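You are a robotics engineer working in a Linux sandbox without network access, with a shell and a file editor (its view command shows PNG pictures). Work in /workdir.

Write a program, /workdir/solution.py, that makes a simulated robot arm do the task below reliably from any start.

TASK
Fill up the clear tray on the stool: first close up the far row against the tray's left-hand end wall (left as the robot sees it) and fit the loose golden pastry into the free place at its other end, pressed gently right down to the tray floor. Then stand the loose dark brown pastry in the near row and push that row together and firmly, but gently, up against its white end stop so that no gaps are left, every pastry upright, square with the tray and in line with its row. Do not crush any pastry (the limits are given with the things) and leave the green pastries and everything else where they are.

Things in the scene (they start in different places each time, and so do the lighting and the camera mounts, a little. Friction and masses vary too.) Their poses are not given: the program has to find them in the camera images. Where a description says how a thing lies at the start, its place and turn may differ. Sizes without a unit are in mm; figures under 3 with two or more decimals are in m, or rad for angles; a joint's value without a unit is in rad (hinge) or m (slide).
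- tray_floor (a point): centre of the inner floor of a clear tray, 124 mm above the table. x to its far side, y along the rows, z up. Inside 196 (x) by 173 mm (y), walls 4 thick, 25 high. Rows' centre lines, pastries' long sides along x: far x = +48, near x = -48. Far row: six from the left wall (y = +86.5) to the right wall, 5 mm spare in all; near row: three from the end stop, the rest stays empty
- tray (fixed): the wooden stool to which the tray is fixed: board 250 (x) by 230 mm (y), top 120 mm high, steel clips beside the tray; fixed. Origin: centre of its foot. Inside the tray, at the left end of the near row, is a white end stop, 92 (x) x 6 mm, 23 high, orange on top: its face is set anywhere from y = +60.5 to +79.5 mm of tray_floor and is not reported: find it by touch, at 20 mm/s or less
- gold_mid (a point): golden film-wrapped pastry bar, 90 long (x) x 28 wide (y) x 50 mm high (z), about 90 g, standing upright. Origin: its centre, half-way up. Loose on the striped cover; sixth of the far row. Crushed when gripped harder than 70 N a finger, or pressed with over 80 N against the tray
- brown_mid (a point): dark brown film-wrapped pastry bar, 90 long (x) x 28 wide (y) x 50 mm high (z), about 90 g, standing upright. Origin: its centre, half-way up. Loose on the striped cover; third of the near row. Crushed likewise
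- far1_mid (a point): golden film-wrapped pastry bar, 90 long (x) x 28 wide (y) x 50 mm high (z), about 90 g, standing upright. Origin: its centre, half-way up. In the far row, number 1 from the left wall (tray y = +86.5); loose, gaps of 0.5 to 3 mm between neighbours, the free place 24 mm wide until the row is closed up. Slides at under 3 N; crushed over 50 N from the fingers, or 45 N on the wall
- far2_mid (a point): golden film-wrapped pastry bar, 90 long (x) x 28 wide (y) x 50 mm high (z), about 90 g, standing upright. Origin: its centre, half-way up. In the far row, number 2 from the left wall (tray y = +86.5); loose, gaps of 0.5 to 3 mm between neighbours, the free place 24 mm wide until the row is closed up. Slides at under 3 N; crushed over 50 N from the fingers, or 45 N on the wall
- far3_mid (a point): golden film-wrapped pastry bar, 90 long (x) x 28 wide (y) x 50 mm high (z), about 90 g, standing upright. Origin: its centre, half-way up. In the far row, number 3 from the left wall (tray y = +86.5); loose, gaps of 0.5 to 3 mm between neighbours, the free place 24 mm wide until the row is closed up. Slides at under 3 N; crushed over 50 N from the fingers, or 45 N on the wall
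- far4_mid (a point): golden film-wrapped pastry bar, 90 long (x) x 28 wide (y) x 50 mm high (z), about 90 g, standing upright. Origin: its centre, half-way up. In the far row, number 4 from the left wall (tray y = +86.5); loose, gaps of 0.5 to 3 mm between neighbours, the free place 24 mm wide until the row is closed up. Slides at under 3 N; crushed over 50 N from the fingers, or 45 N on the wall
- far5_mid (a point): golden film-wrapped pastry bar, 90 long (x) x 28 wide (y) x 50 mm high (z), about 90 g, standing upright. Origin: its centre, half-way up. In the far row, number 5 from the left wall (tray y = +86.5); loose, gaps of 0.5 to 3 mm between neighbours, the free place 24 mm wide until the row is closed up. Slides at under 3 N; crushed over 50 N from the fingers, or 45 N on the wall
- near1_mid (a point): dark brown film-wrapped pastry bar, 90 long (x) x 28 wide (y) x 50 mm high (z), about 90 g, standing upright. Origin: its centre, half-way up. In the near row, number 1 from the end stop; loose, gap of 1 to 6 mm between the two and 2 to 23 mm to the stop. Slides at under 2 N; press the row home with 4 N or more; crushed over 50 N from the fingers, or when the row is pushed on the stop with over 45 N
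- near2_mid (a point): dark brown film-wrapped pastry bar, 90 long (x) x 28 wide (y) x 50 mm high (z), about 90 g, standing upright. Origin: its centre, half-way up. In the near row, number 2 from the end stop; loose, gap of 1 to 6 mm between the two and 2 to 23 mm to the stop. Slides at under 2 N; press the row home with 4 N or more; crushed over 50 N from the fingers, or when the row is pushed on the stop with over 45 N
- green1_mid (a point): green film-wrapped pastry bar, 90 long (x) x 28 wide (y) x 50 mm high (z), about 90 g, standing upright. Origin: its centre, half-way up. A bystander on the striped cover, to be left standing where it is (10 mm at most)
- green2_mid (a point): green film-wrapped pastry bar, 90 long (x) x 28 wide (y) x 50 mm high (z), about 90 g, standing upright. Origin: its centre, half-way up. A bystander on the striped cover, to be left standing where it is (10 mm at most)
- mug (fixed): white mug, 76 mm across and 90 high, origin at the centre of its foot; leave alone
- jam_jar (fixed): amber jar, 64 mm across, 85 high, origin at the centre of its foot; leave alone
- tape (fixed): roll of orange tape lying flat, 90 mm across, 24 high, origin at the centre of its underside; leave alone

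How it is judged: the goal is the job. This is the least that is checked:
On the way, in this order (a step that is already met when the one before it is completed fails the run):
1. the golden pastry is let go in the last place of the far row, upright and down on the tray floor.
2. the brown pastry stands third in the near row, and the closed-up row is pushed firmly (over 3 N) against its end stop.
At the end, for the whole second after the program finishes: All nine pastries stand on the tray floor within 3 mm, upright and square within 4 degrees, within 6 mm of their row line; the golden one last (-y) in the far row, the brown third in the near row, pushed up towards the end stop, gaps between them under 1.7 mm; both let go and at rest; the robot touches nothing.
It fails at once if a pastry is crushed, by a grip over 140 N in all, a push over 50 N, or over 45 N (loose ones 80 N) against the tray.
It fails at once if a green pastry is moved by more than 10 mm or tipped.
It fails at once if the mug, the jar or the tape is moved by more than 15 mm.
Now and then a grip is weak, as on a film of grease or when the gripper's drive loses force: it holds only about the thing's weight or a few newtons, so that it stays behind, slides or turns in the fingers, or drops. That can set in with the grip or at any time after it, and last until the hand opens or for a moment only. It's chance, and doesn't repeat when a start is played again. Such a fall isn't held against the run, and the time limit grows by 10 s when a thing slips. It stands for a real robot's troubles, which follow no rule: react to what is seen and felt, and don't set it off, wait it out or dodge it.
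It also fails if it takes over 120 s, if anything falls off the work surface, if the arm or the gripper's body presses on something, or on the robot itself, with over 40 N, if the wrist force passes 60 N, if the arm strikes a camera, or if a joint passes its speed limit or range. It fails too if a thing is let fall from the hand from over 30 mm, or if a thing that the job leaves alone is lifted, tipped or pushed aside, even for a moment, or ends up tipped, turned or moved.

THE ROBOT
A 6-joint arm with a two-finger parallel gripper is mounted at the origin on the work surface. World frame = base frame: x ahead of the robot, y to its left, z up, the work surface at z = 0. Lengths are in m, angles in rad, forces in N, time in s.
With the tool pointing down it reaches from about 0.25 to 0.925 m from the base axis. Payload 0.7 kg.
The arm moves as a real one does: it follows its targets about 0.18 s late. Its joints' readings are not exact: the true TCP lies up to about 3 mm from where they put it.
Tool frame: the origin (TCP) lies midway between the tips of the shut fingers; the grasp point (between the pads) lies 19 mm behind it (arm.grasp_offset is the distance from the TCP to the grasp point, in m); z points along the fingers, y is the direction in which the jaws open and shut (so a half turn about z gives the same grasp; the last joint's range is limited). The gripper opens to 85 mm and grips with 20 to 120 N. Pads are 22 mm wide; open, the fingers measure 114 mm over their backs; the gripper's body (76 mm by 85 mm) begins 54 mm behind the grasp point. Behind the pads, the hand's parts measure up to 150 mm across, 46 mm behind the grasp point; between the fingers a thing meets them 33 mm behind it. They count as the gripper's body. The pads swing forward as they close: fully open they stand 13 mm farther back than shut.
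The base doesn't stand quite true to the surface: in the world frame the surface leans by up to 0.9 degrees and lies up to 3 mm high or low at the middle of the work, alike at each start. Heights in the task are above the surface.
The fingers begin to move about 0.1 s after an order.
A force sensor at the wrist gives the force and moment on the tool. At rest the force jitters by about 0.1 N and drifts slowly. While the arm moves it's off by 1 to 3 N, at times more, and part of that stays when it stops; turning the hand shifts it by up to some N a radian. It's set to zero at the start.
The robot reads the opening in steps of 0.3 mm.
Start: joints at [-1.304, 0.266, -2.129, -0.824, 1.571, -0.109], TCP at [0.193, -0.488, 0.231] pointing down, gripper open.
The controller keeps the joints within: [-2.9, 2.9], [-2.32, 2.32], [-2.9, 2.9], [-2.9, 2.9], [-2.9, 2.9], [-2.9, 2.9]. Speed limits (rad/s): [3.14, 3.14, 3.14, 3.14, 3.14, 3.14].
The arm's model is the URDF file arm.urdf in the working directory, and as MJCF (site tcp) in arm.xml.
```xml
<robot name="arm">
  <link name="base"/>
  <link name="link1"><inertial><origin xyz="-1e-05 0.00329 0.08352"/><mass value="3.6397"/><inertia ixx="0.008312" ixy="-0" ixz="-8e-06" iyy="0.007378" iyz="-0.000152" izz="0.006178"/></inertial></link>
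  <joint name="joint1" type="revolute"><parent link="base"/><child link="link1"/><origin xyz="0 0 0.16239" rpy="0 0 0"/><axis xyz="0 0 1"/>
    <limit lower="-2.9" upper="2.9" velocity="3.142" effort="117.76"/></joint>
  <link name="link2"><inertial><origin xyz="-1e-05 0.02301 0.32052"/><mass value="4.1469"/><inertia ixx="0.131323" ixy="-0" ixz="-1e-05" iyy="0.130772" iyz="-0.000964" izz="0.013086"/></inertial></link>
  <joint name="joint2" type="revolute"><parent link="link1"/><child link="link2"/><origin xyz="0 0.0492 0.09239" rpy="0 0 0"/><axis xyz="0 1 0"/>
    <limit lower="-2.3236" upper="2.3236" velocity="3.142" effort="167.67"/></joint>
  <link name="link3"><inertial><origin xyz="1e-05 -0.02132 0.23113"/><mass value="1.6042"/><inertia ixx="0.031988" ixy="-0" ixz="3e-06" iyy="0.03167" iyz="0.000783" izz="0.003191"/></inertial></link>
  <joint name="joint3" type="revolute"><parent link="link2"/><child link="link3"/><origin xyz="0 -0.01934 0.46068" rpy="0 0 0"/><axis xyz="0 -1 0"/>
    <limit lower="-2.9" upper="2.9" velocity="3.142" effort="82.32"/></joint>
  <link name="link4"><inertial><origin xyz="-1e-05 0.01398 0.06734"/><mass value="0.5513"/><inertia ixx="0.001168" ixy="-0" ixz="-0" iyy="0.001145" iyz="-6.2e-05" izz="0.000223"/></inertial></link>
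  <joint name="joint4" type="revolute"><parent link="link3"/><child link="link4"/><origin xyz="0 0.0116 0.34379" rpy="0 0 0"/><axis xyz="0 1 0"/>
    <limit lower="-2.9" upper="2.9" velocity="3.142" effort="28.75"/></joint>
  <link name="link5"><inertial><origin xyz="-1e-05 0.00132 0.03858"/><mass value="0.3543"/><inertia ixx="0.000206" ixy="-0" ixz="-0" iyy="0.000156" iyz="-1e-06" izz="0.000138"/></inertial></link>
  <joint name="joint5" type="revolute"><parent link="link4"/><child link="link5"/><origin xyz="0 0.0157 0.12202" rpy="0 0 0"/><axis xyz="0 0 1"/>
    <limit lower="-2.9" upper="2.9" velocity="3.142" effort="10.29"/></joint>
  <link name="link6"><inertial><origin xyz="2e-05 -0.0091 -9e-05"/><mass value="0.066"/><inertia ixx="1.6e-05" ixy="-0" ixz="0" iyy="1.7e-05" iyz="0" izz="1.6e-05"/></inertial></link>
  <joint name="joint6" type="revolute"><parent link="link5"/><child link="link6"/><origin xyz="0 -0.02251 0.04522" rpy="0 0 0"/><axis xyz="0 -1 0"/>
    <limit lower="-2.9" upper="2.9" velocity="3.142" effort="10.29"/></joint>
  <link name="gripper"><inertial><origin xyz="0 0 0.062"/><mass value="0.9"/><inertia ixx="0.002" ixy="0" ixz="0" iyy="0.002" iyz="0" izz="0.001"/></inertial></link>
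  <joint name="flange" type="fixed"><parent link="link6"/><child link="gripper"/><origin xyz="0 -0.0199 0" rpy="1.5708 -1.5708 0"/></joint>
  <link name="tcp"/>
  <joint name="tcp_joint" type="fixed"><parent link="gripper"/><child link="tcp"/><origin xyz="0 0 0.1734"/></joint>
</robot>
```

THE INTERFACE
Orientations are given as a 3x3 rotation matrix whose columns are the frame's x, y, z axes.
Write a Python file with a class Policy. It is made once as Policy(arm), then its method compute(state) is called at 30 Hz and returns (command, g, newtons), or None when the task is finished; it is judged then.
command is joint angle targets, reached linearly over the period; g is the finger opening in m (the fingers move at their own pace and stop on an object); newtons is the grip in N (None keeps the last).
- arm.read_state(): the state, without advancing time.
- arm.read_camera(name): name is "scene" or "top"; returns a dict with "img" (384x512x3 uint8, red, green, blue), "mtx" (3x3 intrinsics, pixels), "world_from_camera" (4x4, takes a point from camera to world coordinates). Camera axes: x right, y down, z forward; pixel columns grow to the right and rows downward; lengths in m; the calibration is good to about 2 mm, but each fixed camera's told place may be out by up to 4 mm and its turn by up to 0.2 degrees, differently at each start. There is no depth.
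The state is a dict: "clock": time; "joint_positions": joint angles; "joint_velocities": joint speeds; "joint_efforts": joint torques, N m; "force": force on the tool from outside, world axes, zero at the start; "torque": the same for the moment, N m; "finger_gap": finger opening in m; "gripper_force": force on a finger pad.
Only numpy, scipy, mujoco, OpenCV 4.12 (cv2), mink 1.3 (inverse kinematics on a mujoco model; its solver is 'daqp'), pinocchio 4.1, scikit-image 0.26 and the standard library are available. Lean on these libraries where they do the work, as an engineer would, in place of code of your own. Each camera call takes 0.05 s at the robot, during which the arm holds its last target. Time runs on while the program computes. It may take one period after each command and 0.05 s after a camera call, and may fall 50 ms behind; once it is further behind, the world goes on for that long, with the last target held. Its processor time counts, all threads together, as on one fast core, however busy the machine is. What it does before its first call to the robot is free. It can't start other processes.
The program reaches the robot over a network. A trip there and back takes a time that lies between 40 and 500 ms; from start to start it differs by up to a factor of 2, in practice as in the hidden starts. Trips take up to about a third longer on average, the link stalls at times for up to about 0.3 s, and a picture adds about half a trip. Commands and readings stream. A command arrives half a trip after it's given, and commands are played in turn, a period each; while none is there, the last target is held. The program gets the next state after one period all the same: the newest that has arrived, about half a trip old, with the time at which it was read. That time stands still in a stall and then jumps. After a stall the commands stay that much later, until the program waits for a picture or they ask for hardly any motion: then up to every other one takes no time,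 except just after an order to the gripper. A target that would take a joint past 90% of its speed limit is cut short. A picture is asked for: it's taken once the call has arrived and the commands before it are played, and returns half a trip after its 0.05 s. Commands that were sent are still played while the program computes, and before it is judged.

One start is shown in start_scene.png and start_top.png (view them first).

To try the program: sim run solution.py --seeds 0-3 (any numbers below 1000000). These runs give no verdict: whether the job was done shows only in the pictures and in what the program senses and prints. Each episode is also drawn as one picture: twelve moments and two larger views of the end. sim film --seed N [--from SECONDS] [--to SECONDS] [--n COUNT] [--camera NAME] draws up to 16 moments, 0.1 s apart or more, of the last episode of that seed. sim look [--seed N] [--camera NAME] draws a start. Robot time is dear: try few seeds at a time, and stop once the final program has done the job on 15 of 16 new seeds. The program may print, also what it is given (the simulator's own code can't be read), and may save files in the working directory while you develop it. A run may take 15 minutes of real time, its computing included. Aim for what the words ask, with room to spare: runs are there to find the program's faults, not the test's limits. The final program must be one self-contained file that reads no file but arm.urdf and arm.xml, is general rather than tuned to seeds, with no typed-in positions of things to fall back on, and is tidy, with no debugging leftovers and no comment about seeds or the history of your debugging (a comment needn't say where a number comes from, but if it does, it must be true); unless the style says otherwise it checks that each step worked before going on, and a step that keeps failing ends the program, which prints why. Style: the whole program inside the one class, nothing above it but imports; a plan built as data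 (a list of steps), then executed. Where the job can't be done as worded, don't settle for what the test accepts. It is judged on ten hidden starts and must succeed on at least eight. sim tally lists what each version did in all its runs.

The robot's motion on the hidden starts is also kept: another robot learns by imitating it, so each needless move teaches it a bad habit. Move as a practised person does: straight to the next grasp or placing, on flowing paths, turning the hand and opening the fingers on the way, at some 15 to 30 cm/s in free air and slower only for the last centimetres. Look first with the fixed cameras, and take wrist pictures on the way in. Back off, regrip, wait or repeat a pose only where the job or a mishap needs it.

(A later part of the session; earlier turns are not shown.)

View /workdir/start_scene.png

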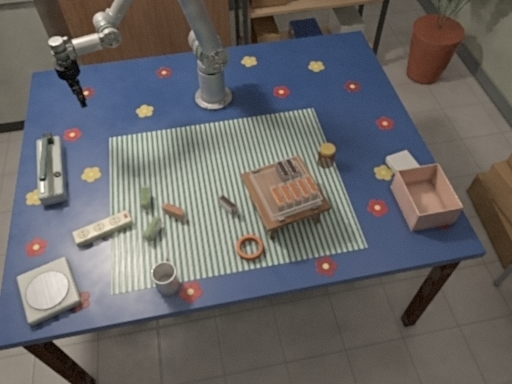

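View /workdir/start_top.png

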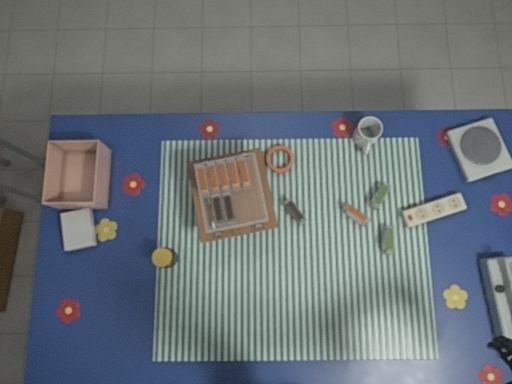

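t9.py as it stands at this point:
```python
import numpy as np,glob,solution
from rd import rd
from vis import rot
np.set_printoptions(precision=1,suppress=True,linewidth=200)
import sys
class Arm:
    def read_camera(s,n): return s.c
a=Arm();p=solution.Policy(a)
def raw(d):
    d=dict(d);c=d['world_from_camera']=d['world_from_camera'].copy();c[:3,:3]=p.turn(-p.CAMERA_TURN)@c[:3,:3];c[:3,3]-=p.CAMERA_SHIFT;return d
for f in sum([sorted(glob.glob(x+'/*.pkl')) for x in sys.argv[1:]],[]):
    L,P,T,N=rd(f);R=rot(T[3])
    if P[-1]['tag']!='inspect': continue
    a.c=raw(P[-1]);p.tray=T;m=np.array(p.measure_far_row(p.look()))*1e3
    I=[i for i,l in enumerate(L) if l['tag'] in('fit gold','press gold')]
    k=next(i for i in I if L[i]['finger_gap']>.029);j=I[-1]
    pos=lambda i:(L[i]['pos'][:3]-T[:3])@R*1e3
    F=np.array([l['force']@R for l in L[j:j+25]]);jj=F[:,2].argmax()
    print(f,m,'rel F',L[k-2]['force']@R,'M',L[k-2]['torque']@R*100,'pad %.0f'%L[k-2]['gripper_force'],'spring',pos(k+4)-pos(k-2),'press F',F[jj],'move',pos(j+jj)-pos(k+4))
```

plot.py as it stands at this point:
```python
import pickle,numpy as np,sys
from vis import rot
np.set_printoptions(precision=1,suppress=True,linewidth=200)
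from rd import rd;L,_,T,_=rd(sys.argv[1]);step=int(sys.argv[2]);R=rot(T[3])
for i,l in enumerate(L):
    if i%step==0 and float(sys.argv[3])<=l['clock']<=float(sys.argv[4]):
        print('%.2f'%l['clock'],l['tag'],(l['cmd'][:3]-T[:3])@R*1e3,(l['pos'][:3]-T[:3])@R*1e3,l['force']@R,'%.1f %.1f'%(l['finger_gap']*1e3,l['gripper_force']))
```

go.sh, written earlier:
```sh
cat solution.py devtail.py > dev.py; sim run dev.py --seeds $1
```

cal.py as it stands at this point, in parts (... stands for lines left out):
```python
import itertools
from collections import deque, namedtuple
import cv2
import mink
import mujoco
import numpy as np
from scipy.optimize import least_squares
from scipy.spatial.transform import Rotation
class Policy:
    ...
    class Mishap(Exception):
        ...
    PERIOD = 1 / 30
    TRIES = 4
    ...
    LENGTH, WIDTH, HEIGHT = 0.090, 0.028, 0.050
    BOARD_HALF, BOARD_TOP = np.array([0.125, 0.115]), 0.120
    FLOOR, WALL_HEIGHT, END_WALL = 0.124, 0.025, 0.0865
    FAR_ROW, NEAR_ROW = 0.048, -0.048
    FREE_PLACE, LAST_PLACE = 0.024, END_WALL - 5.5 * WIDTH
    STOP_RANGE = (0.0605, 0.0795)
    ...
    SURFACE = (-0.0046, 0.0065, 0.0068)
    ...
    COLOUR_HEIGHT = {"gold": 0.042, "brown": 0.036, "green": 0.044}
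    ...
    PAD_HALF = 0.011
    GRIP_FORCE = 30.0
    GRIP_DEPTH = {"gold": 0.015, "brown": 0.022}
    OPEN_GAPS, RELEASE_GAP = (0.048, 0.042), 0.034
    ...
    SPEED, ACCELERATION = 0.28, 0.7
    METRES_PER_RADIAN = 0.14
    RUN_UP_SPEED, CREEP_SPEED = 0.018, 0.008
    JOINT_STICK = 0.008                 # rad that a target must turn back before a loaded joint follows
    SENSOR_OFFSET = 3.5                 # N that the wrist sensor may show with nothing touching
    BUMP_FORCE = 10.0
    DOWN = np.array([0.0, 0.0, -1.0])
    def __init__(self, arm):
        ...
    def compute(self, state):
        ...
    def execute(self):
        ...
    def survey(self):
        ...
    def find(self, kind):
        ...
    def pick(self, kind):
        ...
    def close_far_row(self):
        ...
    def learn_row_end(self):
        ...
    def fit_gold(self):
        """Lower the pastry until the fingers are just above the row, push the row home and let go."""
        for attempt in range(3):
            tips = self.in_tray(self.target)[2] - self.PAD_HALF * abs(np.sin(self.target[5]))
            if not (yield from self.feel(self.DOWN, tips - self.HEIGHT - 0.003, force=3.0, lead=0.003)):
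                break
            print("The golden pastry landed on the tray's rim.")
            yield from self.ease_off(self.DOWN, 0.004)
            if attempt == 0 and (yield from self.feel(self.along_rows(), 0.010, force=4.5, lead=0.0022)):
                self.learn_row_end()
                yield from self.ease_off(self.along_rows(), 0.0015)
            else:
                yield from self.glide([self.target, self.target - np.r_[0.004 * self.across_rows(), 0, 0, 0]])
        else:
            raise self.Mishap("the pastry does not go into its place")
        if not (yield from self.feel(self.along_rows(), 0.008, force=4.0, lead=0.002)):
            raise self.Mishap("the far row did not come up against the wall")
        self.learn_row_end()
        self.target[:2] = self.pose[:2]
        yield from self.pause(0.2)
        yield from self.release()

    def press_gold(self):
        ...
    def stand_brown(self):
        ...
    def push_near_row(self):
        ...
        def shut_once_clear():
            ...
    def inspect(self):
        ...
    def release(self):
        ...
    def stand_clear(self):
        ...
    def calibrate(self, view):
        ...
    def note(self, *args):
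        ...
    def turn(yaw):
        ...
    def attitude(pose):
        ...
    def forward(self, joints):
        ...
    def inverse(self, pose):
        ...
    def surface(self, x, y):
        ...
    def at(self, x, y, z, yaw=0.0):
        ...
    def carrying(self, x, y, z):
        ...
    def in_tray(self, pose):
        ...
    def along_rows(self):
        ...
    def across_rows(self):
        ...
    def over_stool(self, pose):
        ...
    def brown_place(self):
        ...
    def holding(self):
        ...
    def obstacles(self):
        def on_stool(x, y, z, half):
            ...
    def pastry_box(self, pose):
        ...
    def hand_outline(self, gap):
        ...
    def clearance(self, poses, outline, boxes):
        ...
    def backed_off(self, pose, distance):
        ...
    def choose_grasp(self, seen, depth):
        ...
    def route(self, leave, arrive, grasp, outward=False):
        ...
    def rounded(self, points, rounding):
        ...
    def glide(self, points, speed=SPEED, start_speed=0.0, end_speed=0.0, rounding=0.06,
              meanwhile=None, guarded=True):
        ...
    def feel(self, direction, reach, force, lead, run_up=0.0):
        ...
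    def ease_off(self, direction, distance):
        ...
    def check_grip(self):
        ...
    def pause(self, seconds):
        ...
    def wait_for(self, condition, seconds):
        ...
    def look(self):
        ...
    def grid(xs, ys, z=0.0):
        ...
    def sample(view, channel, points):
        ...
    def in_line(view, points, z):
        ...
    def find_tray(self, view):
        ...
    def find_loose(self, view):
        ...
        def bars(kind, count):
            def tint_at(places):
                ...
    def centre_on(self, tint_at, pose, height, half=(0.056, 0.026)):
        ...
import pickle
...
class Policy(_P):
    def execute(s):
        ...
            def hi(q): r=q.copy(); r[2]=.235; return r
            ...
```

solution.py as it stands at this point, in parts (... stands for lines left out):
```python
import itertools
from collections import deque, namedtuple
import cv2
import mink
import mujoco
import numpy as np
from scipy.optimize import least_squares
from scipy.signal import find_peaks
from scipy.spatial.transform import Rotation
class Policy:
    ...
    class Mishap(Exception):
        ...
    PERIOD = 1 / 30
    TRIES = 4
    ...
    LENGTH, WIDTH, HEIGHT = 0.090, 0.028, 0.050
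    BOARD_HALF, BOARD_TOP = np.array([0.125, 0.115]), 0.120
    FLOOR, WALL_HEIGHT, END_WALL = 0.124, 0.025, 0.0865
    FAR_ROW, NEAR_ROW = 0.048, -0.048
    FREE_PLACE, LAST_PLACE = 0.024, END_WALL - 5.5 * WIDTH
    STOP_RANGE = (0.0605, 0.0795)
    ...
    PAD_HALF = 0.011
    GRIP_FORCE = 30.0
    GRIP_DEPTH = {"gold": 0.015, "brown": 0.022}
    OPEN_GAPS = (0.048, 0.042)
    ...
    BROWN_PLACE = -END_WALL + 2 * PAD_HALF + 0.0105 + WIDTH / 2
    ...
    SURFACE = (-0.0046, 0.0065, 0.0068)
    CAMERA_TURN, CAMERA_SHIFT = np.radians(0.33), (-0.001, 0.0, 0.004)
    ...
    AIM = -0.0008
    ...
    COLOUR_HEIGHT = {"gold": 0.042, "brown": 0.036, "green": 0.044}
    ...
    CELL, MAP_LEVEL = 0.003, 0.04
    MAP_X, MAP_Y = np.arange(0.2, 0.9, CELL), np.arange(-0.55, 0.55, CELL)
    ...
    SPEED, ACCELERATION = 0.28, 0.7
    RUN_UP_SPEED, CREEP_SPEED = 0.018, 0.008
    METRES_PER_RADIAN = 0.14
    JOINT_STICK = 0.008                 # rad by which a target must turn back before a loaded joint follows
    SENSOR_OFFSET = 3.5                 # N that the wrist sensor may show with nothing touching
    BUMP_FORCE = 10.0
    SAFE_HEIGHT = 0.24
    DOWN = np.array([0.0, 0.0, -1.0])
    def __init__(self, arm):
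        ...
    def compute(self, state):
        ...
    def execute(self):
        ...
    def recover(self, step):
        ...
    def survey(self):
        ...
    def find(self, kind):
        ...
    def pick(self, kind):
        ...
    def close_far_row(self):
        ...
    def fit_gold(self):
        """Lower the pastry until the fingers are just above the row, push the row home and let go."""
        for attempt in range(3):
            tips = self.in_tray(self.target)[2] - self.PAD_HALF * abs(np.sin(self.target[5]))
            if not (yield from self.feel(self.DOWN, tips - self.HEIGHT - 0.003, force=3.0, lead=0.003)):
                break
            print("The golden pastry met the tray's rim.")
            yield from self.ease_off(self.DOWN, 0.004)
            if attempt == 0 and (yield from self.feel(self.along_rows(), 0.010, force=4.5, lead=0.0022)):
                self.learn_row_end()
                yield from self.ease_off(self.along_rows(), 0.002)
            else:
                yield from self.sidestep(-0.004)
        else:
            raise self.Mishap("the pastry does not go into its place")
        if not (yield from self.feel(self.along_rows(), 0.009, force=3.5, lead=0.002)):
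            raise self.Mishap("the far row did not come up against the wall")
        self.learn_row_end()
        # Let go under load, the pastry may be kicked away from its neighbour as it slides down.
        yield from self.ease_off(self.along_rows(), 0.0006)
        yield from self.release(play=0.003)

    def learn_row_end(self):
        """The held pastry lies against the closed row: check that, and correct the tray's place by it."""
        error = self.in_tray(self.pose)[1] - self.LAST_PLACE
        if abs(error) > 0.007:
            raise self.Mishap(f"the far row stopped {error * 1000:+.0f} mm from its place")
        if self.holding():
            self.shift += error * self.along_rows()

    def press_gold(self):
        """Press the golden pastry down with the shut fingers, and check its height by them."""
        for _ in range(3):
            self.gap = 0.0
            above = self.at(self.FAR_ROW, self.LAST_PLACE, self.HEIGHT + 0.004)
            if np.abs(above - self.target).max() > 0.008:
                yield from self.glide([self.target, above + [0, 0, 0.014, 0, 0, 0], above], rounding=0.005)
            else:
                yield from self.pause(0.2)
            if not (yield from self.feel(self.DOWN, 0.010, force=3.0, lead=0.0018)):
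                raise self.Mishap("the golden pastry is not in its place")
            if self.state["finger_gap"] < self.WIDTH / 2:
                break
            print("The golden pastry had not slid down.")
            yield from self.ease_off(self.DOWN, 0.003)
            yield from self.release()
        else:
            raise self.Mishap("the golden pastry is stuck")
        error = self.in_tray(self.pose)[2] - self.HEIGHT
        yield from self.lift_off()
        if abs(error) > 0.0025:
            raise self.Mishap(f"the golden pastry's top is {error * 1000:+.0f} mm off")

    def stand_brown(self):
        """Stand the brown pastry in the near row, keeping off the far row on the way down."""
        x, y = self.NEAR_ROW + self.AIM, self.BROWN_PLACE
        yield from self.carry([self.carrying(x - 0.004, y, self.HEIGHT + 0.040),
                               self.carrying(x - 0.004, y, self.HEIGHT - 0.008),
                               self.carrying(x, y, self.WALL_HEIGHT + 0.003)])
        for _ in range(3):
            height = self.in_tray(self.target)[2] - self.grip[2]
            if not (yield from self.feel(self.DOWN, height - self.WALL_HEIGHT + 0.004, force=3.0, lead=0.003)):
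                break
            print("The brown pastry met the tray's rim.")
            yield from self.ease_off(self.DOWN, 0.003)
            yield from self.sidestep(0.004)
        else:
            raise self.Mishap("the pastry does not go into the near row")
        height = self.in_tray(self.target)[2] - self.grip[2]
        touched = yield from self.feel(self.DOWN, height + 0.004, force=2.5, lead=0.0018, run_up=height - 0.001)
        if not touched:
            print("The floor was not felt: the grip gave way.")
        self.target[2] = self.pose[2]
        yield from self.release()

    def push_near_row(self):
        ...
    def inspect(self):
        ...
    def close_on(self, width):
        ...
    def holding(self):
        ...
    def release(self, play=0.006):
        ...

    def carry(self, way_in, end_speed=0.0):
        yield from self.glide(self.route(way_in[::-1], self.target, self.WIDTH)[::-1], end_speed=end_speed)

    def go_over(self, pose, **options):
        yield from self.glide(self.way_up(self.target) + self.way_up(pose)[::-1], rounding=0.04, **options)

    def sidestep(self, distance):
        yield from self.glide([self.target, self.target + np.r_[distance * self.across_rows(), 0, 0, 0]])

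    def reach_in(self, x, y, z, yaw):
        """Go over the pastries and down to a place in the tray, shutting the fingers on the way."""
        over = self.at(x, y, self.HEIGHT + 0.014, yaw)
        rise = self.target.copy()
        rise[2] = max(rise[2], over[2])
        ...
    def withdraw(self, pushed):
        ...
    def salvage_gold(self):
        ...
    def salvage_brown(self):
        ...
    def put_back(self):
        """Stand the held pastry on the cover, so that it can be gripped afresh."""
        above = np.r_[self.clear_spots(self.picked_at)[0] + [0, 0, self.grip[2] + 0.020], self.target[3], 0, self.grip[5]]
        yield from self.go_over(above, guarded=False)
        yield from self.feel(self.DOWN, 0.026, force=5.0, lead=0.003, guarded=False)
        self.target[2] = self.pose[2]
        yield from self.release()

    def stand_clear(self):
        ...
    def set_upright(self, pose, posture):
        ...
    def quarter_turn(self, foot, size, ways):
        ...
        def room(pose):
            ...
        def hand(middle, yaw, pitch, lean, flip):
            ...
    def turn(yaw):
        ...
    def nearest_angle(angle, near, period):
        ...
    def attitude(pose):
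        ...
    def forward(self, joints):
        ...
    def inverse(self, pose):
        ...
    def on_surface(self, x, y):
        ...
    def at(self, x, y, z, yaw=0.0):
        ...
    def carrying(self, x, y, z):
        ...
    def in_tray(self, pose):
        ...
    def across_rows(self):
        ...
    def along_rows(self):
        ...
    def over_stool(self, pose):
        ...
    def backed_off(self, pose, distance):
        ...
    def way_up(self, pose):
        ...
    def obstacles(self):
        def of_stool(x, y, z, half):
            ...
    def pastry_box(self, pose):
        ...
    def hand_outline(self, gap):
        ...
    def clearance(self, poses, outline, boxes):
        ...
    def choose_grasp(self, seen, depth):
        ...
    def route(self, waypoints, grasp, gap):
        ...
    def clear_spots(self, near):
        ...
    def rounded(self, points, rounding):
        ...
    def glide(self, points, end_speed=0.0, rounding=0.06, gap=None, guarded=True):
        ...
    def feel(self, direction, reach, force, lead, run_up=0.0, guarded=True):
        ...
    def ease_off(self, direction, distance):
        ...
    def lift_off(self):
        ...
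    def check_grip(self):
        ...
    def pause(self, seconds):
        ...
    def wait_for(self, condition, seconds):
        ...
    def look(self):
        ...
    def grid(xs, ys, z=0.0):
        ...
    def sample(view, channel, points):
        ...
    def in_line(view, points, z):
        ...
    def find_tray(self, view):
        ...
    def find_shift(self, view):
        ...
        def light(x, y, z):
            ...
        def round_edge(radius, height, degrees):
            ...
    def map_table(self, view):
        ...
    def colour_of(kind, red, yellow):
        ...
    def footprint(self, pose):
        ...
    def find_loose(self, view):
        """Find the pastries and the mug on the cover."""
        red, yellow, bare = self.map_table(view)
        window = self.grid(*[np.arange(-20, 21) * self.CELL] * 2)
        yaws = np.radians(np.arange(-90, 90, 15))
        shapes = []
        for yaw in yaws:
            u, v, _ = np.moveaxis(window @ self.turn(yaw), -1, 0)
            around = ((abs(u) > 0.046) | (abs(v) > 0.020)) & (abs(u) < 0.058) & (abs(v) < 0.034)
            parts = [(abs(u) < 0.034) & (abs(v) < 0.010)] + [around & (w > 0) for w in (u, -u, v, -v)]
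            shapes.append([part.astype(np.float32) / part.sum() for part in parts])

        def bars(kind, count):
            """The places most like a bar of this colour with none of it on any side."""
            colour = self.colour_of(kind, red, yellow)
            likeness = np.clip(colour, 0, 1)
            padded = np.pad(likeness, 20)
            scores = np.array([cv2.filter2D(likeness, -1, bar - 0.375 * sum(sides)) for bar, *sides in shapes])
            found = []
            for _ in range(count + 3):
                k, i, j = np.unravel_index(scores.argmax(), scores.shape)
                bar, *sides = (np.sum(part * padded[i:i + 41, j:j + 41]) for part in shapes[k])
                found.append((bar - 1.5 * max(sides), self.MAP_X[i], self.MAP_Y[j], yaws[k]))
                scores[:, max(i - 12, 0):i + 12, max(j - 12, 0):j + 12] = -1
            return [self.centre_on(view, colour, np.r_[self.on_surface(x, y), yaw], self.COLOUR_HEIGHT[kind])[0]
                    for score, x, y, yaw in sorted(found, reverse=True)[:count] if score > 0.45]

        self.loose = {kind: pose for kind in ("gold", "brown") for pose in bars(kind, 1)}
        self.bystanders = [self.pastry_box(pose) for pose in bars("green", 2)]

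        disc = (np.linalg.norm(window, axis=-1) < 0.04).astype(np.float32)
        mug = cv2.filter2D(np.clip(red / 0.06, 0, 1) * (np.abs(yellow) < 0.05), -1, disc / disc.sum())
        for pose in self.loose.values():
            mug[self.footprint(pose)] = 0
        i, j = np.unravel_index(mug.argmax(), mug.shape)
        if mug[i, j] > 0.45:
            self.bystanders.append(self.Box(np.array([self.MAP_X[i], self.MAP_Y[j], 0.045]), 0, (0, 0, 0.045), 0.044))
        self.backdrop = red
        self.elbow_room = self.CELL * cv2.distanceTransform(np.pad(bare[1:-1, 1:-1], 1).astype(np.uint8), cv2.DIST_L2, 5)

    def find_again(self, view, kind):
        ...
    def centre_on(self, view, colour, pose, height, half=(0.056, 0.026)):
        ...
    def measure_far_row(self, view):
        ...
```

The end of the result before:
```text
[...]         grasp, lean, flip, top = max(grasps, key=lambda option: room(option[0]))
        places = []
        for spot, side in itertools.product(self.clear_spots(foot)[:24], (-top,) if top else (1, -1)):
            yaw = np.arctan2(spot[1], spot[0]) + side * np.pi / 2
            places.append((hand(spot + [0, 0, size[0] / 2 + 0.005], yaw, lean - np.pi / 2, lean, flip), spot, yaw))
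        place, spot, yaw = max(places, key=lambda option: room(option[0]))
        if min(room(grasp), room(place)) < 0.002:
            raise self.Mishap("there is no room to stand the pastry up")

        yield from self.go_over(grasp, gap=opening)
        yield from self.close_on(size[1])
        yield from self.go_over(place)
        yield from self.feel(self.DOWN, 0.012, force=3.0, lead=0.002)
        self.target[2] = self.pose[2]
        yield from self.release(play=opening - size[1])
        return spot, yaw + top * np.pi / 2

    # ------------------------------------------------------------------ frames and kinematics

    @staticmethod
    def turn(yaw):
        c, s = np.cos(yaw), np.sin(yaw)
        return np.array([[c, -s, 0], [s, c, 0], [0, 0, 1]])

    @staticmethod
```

```bash
cd /workdir && python - <<'E'
s=open('solution.py').read()
def sub(a,b):
    global s
    assert s.count(a)==1,a; s=s.replace(a,b)
sub("""        above = np.r_[self.clear_spots(self.picked_at)[0] + [0, 0, self.grip[2] + 0.020], self.target[3], 0, self.grip[5]]
        yield from self.go_over(above, guarded=False)
""","""        above = self.clear_spots(self.picked_at)[0] + [0, 0, self.grip[2] + 0.020]
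        yield from self.go_over(np.r_[above, self.target[3], 0, self.grip[5]], guarded=False)
""")
sub("""        self.elbow_room = self.CELL * cv2.distanceTransform(np.pad(bare[1:-1, 1:-1], 1).astype(np.uint8), cv2.DIST_L2, 5)
""","""        bare = np.pad(bare[1:-1, 1:-1], 1).astype(np.uint8)
        self.elbow_room = self.CELL * cv2.distanceTransform(bare, cv2.DIST_L2, 5)
""")
open('solution.py','w').write(s)
E
sim run solution.py --seeds 300-303
```

```text
seed 300: ran (38.99 s, 0.17 s of it while the program computed)
  peaks (forces smoothed over 0.04 s; joint_speed as a share of its limit): {'wrist_N': 15.03, 'joint_speed': 0.62}
  printed:
    Near row: pushed home with 12 N.
    Far row: widest gap 3.0 mm, golden pastry +0.3 mm off line.
    Closing that gap.
    The tray is filled.
seed 301: ran (36.3 s, 0.21 s of it while the program computed)
  peaks (forces smoothed over 0.04 s; joint_speed as a share of its limit): {'wrist_N': 12.37, 'joint_speed': 0.63}
  printed:
    Near row: pushed home with 10 N.
    Far row: widest gap 0.5 mm, golden pastry -2.3 mm off line.
    The tray is filled.
seed 302: ran (43.35 s, 0.17 s of it while the program computed)
  peaks (forces smoothed over 0.04 s; joint_speed as a share of its limit): {'wrist_N': 16.09, 'joint_speed': 0.63}
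  printed:
    Near row: pushed home with 10 N.
    Far row: widest gap 4.0 mm, golden pastry +1.8 mm off line.
    Closing that gap.
    The tray is filled.
seed 303: ran (36.12 s, 0.19 s of it while the program computed)
  peaks (forces smoothed over 0.04 s; joint_speed as a share of its limit): {'wrist_N': 22.85, 'joint_speed': 0.63}
  printed:
    Near row: pushed home with 15 N.
    Far row: widest gap 0.8 mm, golden pastry +2.6 mm off line.
    The tray is filled.
seed 300 drawn, picture: /workdir/pics/film_79_300.png
seed 301 drawn, picture: /workdir/pics/film_79_301.png
seed 302 drawn, picture: /workdir/pics/film_79_302.png
seed 303 drawn, picture: /workdir/pics/film_79_303.png
4 run
```

```bash
cd /workdir && cp solution.py v2a.py && python - <<'E'
s=open('solution.py').read()
def sub(a,b):
    global s
    assert s.count(a)==1,a; s=s.replace(a,b)
sub("""        # Let go under load, the pastry may be kicked away from its neighbour as it slides down.
        yield from self.ease_off(self.along_rows(), 0.0006)
        yield from self.release(play=0.003)
""","""        self.target[:2] = self.pose[:2]
        yield from self.pause(0.1)
        yield from self.release()
""")
i=s.index("    def press_gold");j=s.index("            if not (yield from self.feel(self.DOWN, 0.010",i)
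s=s[:i]+'''    def press_gold(self):
        """Press the golden pastry down with the shut fingers, and draw it snug against its neighbour."""
        stroke = 0.008
        for _ in range(3):
            self.gap = 0.0
            x = np.clip(self.in_tray(self.target)[0], self.FAR_ROW - 0.008, self.FAR_ROW + 0.008)
            above = self.at(x, self.LAST_PLACE - stroke, self.HEIGHT + 0.003)
            room_to_straighten = [above + [0, 0, 0.015, 0, 0, 0]] if abs(self.target[5]) > 0.05 else []
            yield from self.glide([self.target, *room_to_straighten, above], rounding=0.005)
'''+s[j:]
sub("""        yield from self.lift_off()
        if abs(error) > 0.0025:
            raise self.Mishap(f"the golden pastry's top is {error * 1000:+.0f} mm off")
""","""        if abs(error) > 0.0025:
            raise self.Mishap(f"the golden pastry's top is {error * 1000:+.0f} mm off")
        yield from self.nudge(stroke * self.along_rows())
        yield from self.pause(0.15)
        yield from self.lift_off()
""")
sub("""    def sidestep(self, distance):
        yield from self.glide([self.target, self.target + np.r_[distance * self.across_rows(), 0, 0, 0]])
""","""    def nudge(self, step):
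        yield from self.glide([self.target, self.target + np.r_[step, 0, 0, 0]])
""")
sub("self.sidestep(-0.004)","self.nudge(-0.004 * self.across_rows())")
sub("self.sidestep(0.004)","self.nudge(0.004 * self.across_rows())")
open('solution.py','w').write(s)
E
mv runs/* runs_v2c/; sh go.sh 25,148,302,14; python t9.py runs;  python plot.py 527_236 2 12 15.8 | cut -c1-130; python ev.py 4
```

```text
seed 25: ran (35.22 s, 0.22 s of it while the program computed)
  peaks (forces smoothed over 0.04 s; joint_speed as a share of its limit): {'wrist_N': 26.95, 'joint_speed': 0.63}
  printed:
      log 530_227
    Near row: pushed home with 11 N.
      gap, x [ 0.  -1.6]  | pick gold 4.9s shift [3.  0.5] | fit gold 12.1s shift [3. 1.] | press gold 14.7s | stand brown 24.6s
    Far row: widest gap 0.0 mm, golden pastry -1.6 mm off line.
    The tray is filled.
seed 148: ran (37.72 s, 0.24 s of it while the program computed)
  peaks (forces smoothed over 0.04 s; joint_speed as a share of its limit): {'wrist_N': 20.24, 'joint_speed': 0.63}
  printed:
      log 527_236
      tilt [  0. -20.]
    Near row: pushed home with 12 N.
      gap, x [ 0.3 -1.1]  | pick gold 4.4s shift [-0.5  3. ] | fit gold 12.3s shift [-0.5  2.6] | press gold 14.9s | stand brown 26.8s
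    Far row: widest gap 0.3 mm, golden pastry -1.1 mm off line.
    The tray is filled.
seed 302: ran (37.45 s, 0.29 s of it while the program computed)
  peaks (forces smoothed over 0.04 s; joint_speed as a share of its limit): {'wrist_N': 22.24, 'joint_speed': 0.63}
  printed:
      log 560_259
    Near row: pushed home with 12 N.
      gap, x [0.3 2.3]  | pick gold 5.1s shift [-2.  1.] | fit gold 12.5s shift [-2.1  2.2] | press gold 15.1s | stand brown 26.0s
    Far row: widest gap 0.3 mm, golden pastry +2.3 mm off line.
    The tray is filled.
seed 14: ran (33.08 s, 0.23 s of it while the program computed)
  peaks (forces smoothed over 0.04 s; joint_speed as a share of its limit): {'wrist_N': 12.18, 'joint_speed': 0.63}
  printed:
      log 591_157
    Near row: pushed home with 11 N.
      gap, x [ 0.8 -0.1]  | pick gold 4.1s shift [ 1. -1.] | fit gold 10.9s shift [ 1.4 -3.3] | press gold 13.2s | stand brown 22.8s
    Far row: widest gap 0.8 mm, golden pastry -0.1 mm off line.
    The tray is filled.
seed 14 drawn, picture: /workdir/pics/film_83_14.png
seed 25 drawn, picture: /workdir/pics/film_83_25.png
seed 148 drawn, picture: /workdir/pics/film_83_148.png
seed 302 drawn, picture: /workdir/pics/film_83_302.png
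4 run
runs/527_236.pkl [ 0.3 -1.1] rel F [ 1.3 -7.4  0.5] M [-140.9   -1.2   15.5] pad 31 spring [-0.1  0.6  0. ] press F [ -1.5 -10.   17.9] move [ 1.9 -8.4 -2.4]
runs/530_227.pkl [ 0.  -1.6] rel F [-1.3 -7.8 -0. ] M [-154.4   25.3   21.6] pad 32 spring [-0.1  0.7  0.1] press F [ -8.6 -11.   23.3] move [ 1.1 -8.6 -2.4]
runs/560_259.pkl [0.3 2.3] rel F [-1. -7. -1.] M [-150.2   16.2   29.6] pad 32 spring [-0.1  0.7  0. ] press F [-5.3 -8.1 19.9] move [ 1.  -8.5 -2.6]
runs/591_157.pkl [ 0.8 -0.1] rel F [ 0.2 -9.5  0. ] M [-194.1   -0.7   26.4] pad 31 spring [ 0.   1.3 -0. ] press F [ 0.  -3.4  5.7] move [ 0.9 -9.2 -3.1]
12.02 fit gold [ 43.2 -64.9  53. ] [ 43.1 -64.7  52.5] [ 1.  -7.   0.3] 27.3 31.2
12.08 fit gold [ 43.2 -64.9  53. ] [ 43.1 -64.7  52.4] [ 1.3 -7.2  0.7] 27.3 31.2
12.18 fit gold [ 43.2 -64.9  53. ] [ 43.1 -64.7  52.4] [ 1.3 -7.4  0.6] 27.3 31.3
12.27 press gold [ 43.2 -65.4  53. ] [ 43.1 -64.7  52.4] [ 1.1 -7.5  0.6] 27.3 31.3
12.30 press gold [ 43.2 -67.9  53. ] [ 43.1 -64.7  52.4] [ 1.3 -6.8 -0.1] 27.8 13.4
12.37 press gold [ 43.2 -70.2  53. ] [ 43.  -64.1  52.4] [0.9 0.1 0.1] 33.8 0.0
12.46 press gold [ 43.2 -72.   53. ] [ 43.  -64.1  52.4] [ 1.3 -0.2  0.5] 34.1 0.0
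12.47 press gold [ 43.2 -72.9  53. ] [ 43.  -64.1  52.4] [ 1.4 -0.2  0.2] 34.1 0.0
12.53 press gold [ 43.2 -72.9  52.7] [ 43.  -64.1  52.4] [ 1.2 -0.2  0.6] 34.1 0.0
12.66 press gold [ 43.2 -72.9  52.2] [ 43.  -64.1  52.4] [ 1.2 -0.1  0. ] 30.4 0.0
12.68 press gold [ 43.2 -72.9  51.7] [ 43.  -64.1  52.4] [ 1.  -0.3  0.1] 26.8 0.0
12.80 press gold [ 43.2 -72.9  51.1] [ 43.3 -65.   52.5] [1.1 0.  0.4] 9.4 0.0
12.84 press gold [ 43.2 -72.9  50.6] [ 43.2 -66.3  52.2] [ 0.7 -0.   0. ] 3.1 0.0
12.85 press gold [ 43.2 -72.9  50.3] [ 43.1 -66.5  52.1] [ 0.8 -0.4  0. ] 2.1 0.0
12.85 press gold [ 43.2 -72.9  50.3] [ 43.1 -66.5  52.1] [ 0.8 -0.4  0. ] 2.1 0.0
13.03 press gold [ 43.2 -72.9  50. ] [ 43.  -71.2  51.3] [ 1.2 -0.4  0.3] 0.0 0.0
13.07 press gold [ 43.2 -72.9  49.5] [ 43.  -71.7  51.2] [1.  0.2 0.1] 0.0 0.0
13.20 press gold [ 43.2 -72.9  49.4] [ 43.1 -72.4  51.2] [ 1.2 -0.2  0.1] 0.0 0.0
13.22 press gold [ 43.2 -72.9  49.4] [ 43.1 -72.5  51.2] [ 1.1 -0.1  0.1] 0.0 0.0
13.28 press gold [ 43.2 -72.9  49.3] [ 43.1 -72.6  51.1] [ 0.9 -0.2  0.1] 0.0 0.0
13.40 press gold [ 43.2 -72.9  49.3] [ 43.2 -72.8  51.2] [ 1.1  0.1 -0.1] 0.0 0.0
13.47 press gold [ 43.2 -72.9  49.3] [ 43.3 -72.8  51.2] [ 1.2 -0.2 -0.1] 0.0 0.0
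13.51 press gold [ 43.2 -72.9  49.2] [ 43.3 -72.8  51.2] [ 1.3 -0.3 -0.1] 0.0 0.0
13.57 press gold [ 43.2 -72.9  49.2] [ 43.4 -72.8  51.3] [ 1.1 -0.1 -0.3] 0.0 0.0
13.65 press gold [ 43.2 -72.9  49. ] [ 43.4 -72.8  51.3] [ 0.9 -0.  -0.2] 0.0 0.0
13.73 press gold [ 43.2 -72.9  48.9] [ 43.4 -72.8  51.3] [ 1.4 -0.2  0. ] 0.0 0.0
13.78 press gold [ 43.2 -72.9  48.8] [ 43.4 -72.8  51.3] [ 1.  -0.  -0.1] 0.0 0.0
13.85 press gold [ 43.2 -72.9  48.7] [ 43.5 -72.8  51.3] [ 1.2 -0.3 -0.1] 0.0 0.0
13.92 press gold [ 43.2 -72.9  48.4] [ 43.5 -72.8  51.2] [ 1.  -0.2  0. ] 0.0 0.0
13.97 press gold [ 43.2 -72.9  48. ] [ 43.4 -72.9  50.7] [1.3 0.1 0.2] 0.0 0.0
14.04 press gold [ 43.2 -72.9  47.5] [ 43.4 -72.9  50.2] [ 1.1 -0.4  0.5] 0.0 0.2
14.12 press gold [ 43.2 -72.9  47.5] [ 43.7 -72.8  50.1] [-0.1 -0.7  4. ] -0.0 1.9
14.20 press gold [ 43.2 -71.3  47.5] [ 43.8 -72.8  50.1] [-0.6 -0.7  6. ] 0.0 2.9
14.26 press gold [ 43.2 -68.7  47.5] [ 43.9 -72.8  50.1] [-0.9 -0.7  6.9] 0.0 3.3
14.32 press gold [ 43.2 -66.6  47.5] [ 44.1 -72.8  50.1] [-1.1 -0.9  8. ] 0.0 3.8
14.38 press gold [ 43.2 -65.3  47.5] [ 44.3 -72.8  50.1] [-1.4 -1.4  8.9] 0.0 4.4
14.44 press gold [ 43.2 -64.9  47.5] [ 44.5 -72.8  50.1] [-1.9 -1.3 10. ] 0.0 4.9
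14.51 press gold [ 43.2 -64.9  47.5] [ 44.7 -72.7  50.1] [-2.2 -1.6 10.8] 0.0 5.2
14.60 press gold [ 43.2 -64.9  47.5] [ 44.8 -72.7  50.1] [-2.9 -1.6 13.1] 0.0 6.4
14.62 press gold [ 43.8 -64.8  52.3] [ 44.8 -72.7  50. ] [-2.8 -1.6 13.8] 0.0 6.8
14.69 press gold [ 44.4 -64.8  57.1] [ 44.9 -72.7  50. ] [-2.9 -3.1 15.9] 0.0 7.8
14.78 press gold [ 44.4 -64.8  57.1] [ 44.9 -72.6  50. ] [-2.2 -8.2 17. ] 0.0 8.5
14.87 pick brown [ 44.4 -64.8  57.9] [ 44.9 -72.5  50. ] [-1.7 -9.9 17.1] 0.0 8.8
14.92 pick brown [ 44.4 -64.8  60.6] [ 44.9 -72.5  50. ] [ -1.5 -10.2  17.7] 0.0 8.8
14.98 pick brown [ 44.4 -64.8  66.8] [ 44.9 -72.5  50. ] [ -1.5 -10.   17.9] 0.0 8.8
15.02 pick brown [ 44.4 -64.8  74.6] [ 44.9 -72.5  50. ] [ -1.5 -10.1  17.9] 0.0 8.8
15.08 pick brown [ 44.5 -66.3  79.6] [ 44.9 -72.5  50. ] [ -0.4 -10.1  15.8] 0.0 7.7
15.20 pick brown [ 44.8 -70.7  83.1] [ 44.2 -70.5  50.5] [ 1.2 -0.1  0.4] 0.0 0.0
15.27 pick brown [ 45.2 -78.6  85.1] [ 43.5 -69.2  51.7] [ 1.3 -0.1  0. ] 0.0 0.0
15.32 pick brown [ 45.7 -89.5  85.3] [ 42.6 -68.3  53.2] [ 0.9 -0.   0.1] 0.0 0.0
15.38 pick brown [  46.5 -103.2   83.9] [ 42.1 -67.3  57.3] [ 1.2  0.1 -0.5] 0.0 0.0
15.45 pick brown [  47.3 -119.4   81. ] [ 42.8 -66.4  64.1] [1.1 0.3 0.2] 0.0 0.0
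15.52 pick brown [  48.2 -136.    77.6] [ 43.7 -66.1  71.6] [1.1 0.1 0.7] 0.0 0.0
15.56 pick brown [  49.1 -152.7   74.2] [ 44.  -66.1  75.6] [ 1.6 -0.4  0.7] 0.0 0.0
15.62 pick brown [  50.  -169.4   70.8] [ 44.1 -67.4  80.5] [ 0.4  0.7 -0. ] 0.0 0.0
15.71 pick brown [  50.8 -186.    67.4] [ 45.9 -74.6  85.1] [1.4 0.6 0.6] 0.0 0.0
15.78 pick brown [  51.7 -202.7   64. ] [ 47.6 -85.7  86.7] [1.7 0.  0.6] 0.0 0.0
591_157 t 31 gold x [ 1.5  0.4  1.6 -0.8  0.4  0.1] pitch [27.6 28.  28.3 28.6 26.9] | brown x [ 0.2 -2.5 -1.3] pitch [28.  28.2]
560_259 t 35 gold x [-2.3  0.2 -1.7 -1.8 -0.7  2.5] pitch [28.2 28.1 27.9 27.9 27.8] | brown x [ 0.2 -0.8  0.5] pitch [28. 28.]
530_227 t 33 gold x [-2.  -1.6 -0.8  0.3 -0.  -1.4] pitch [28.  27.9 28.1 28.  27.9] | brown x [-1.4 -2.  -1.3] pitch [27.9 28. ]
527_236 t 36 gold x [ 0.3  0.5  2.1  2.2 -0.6 -0.9] pitch [28.2 27.9 28.1 28.3 26.9] | brown x [-1.9 -1.6 -2.9] pitch [27.6 28. ]
```

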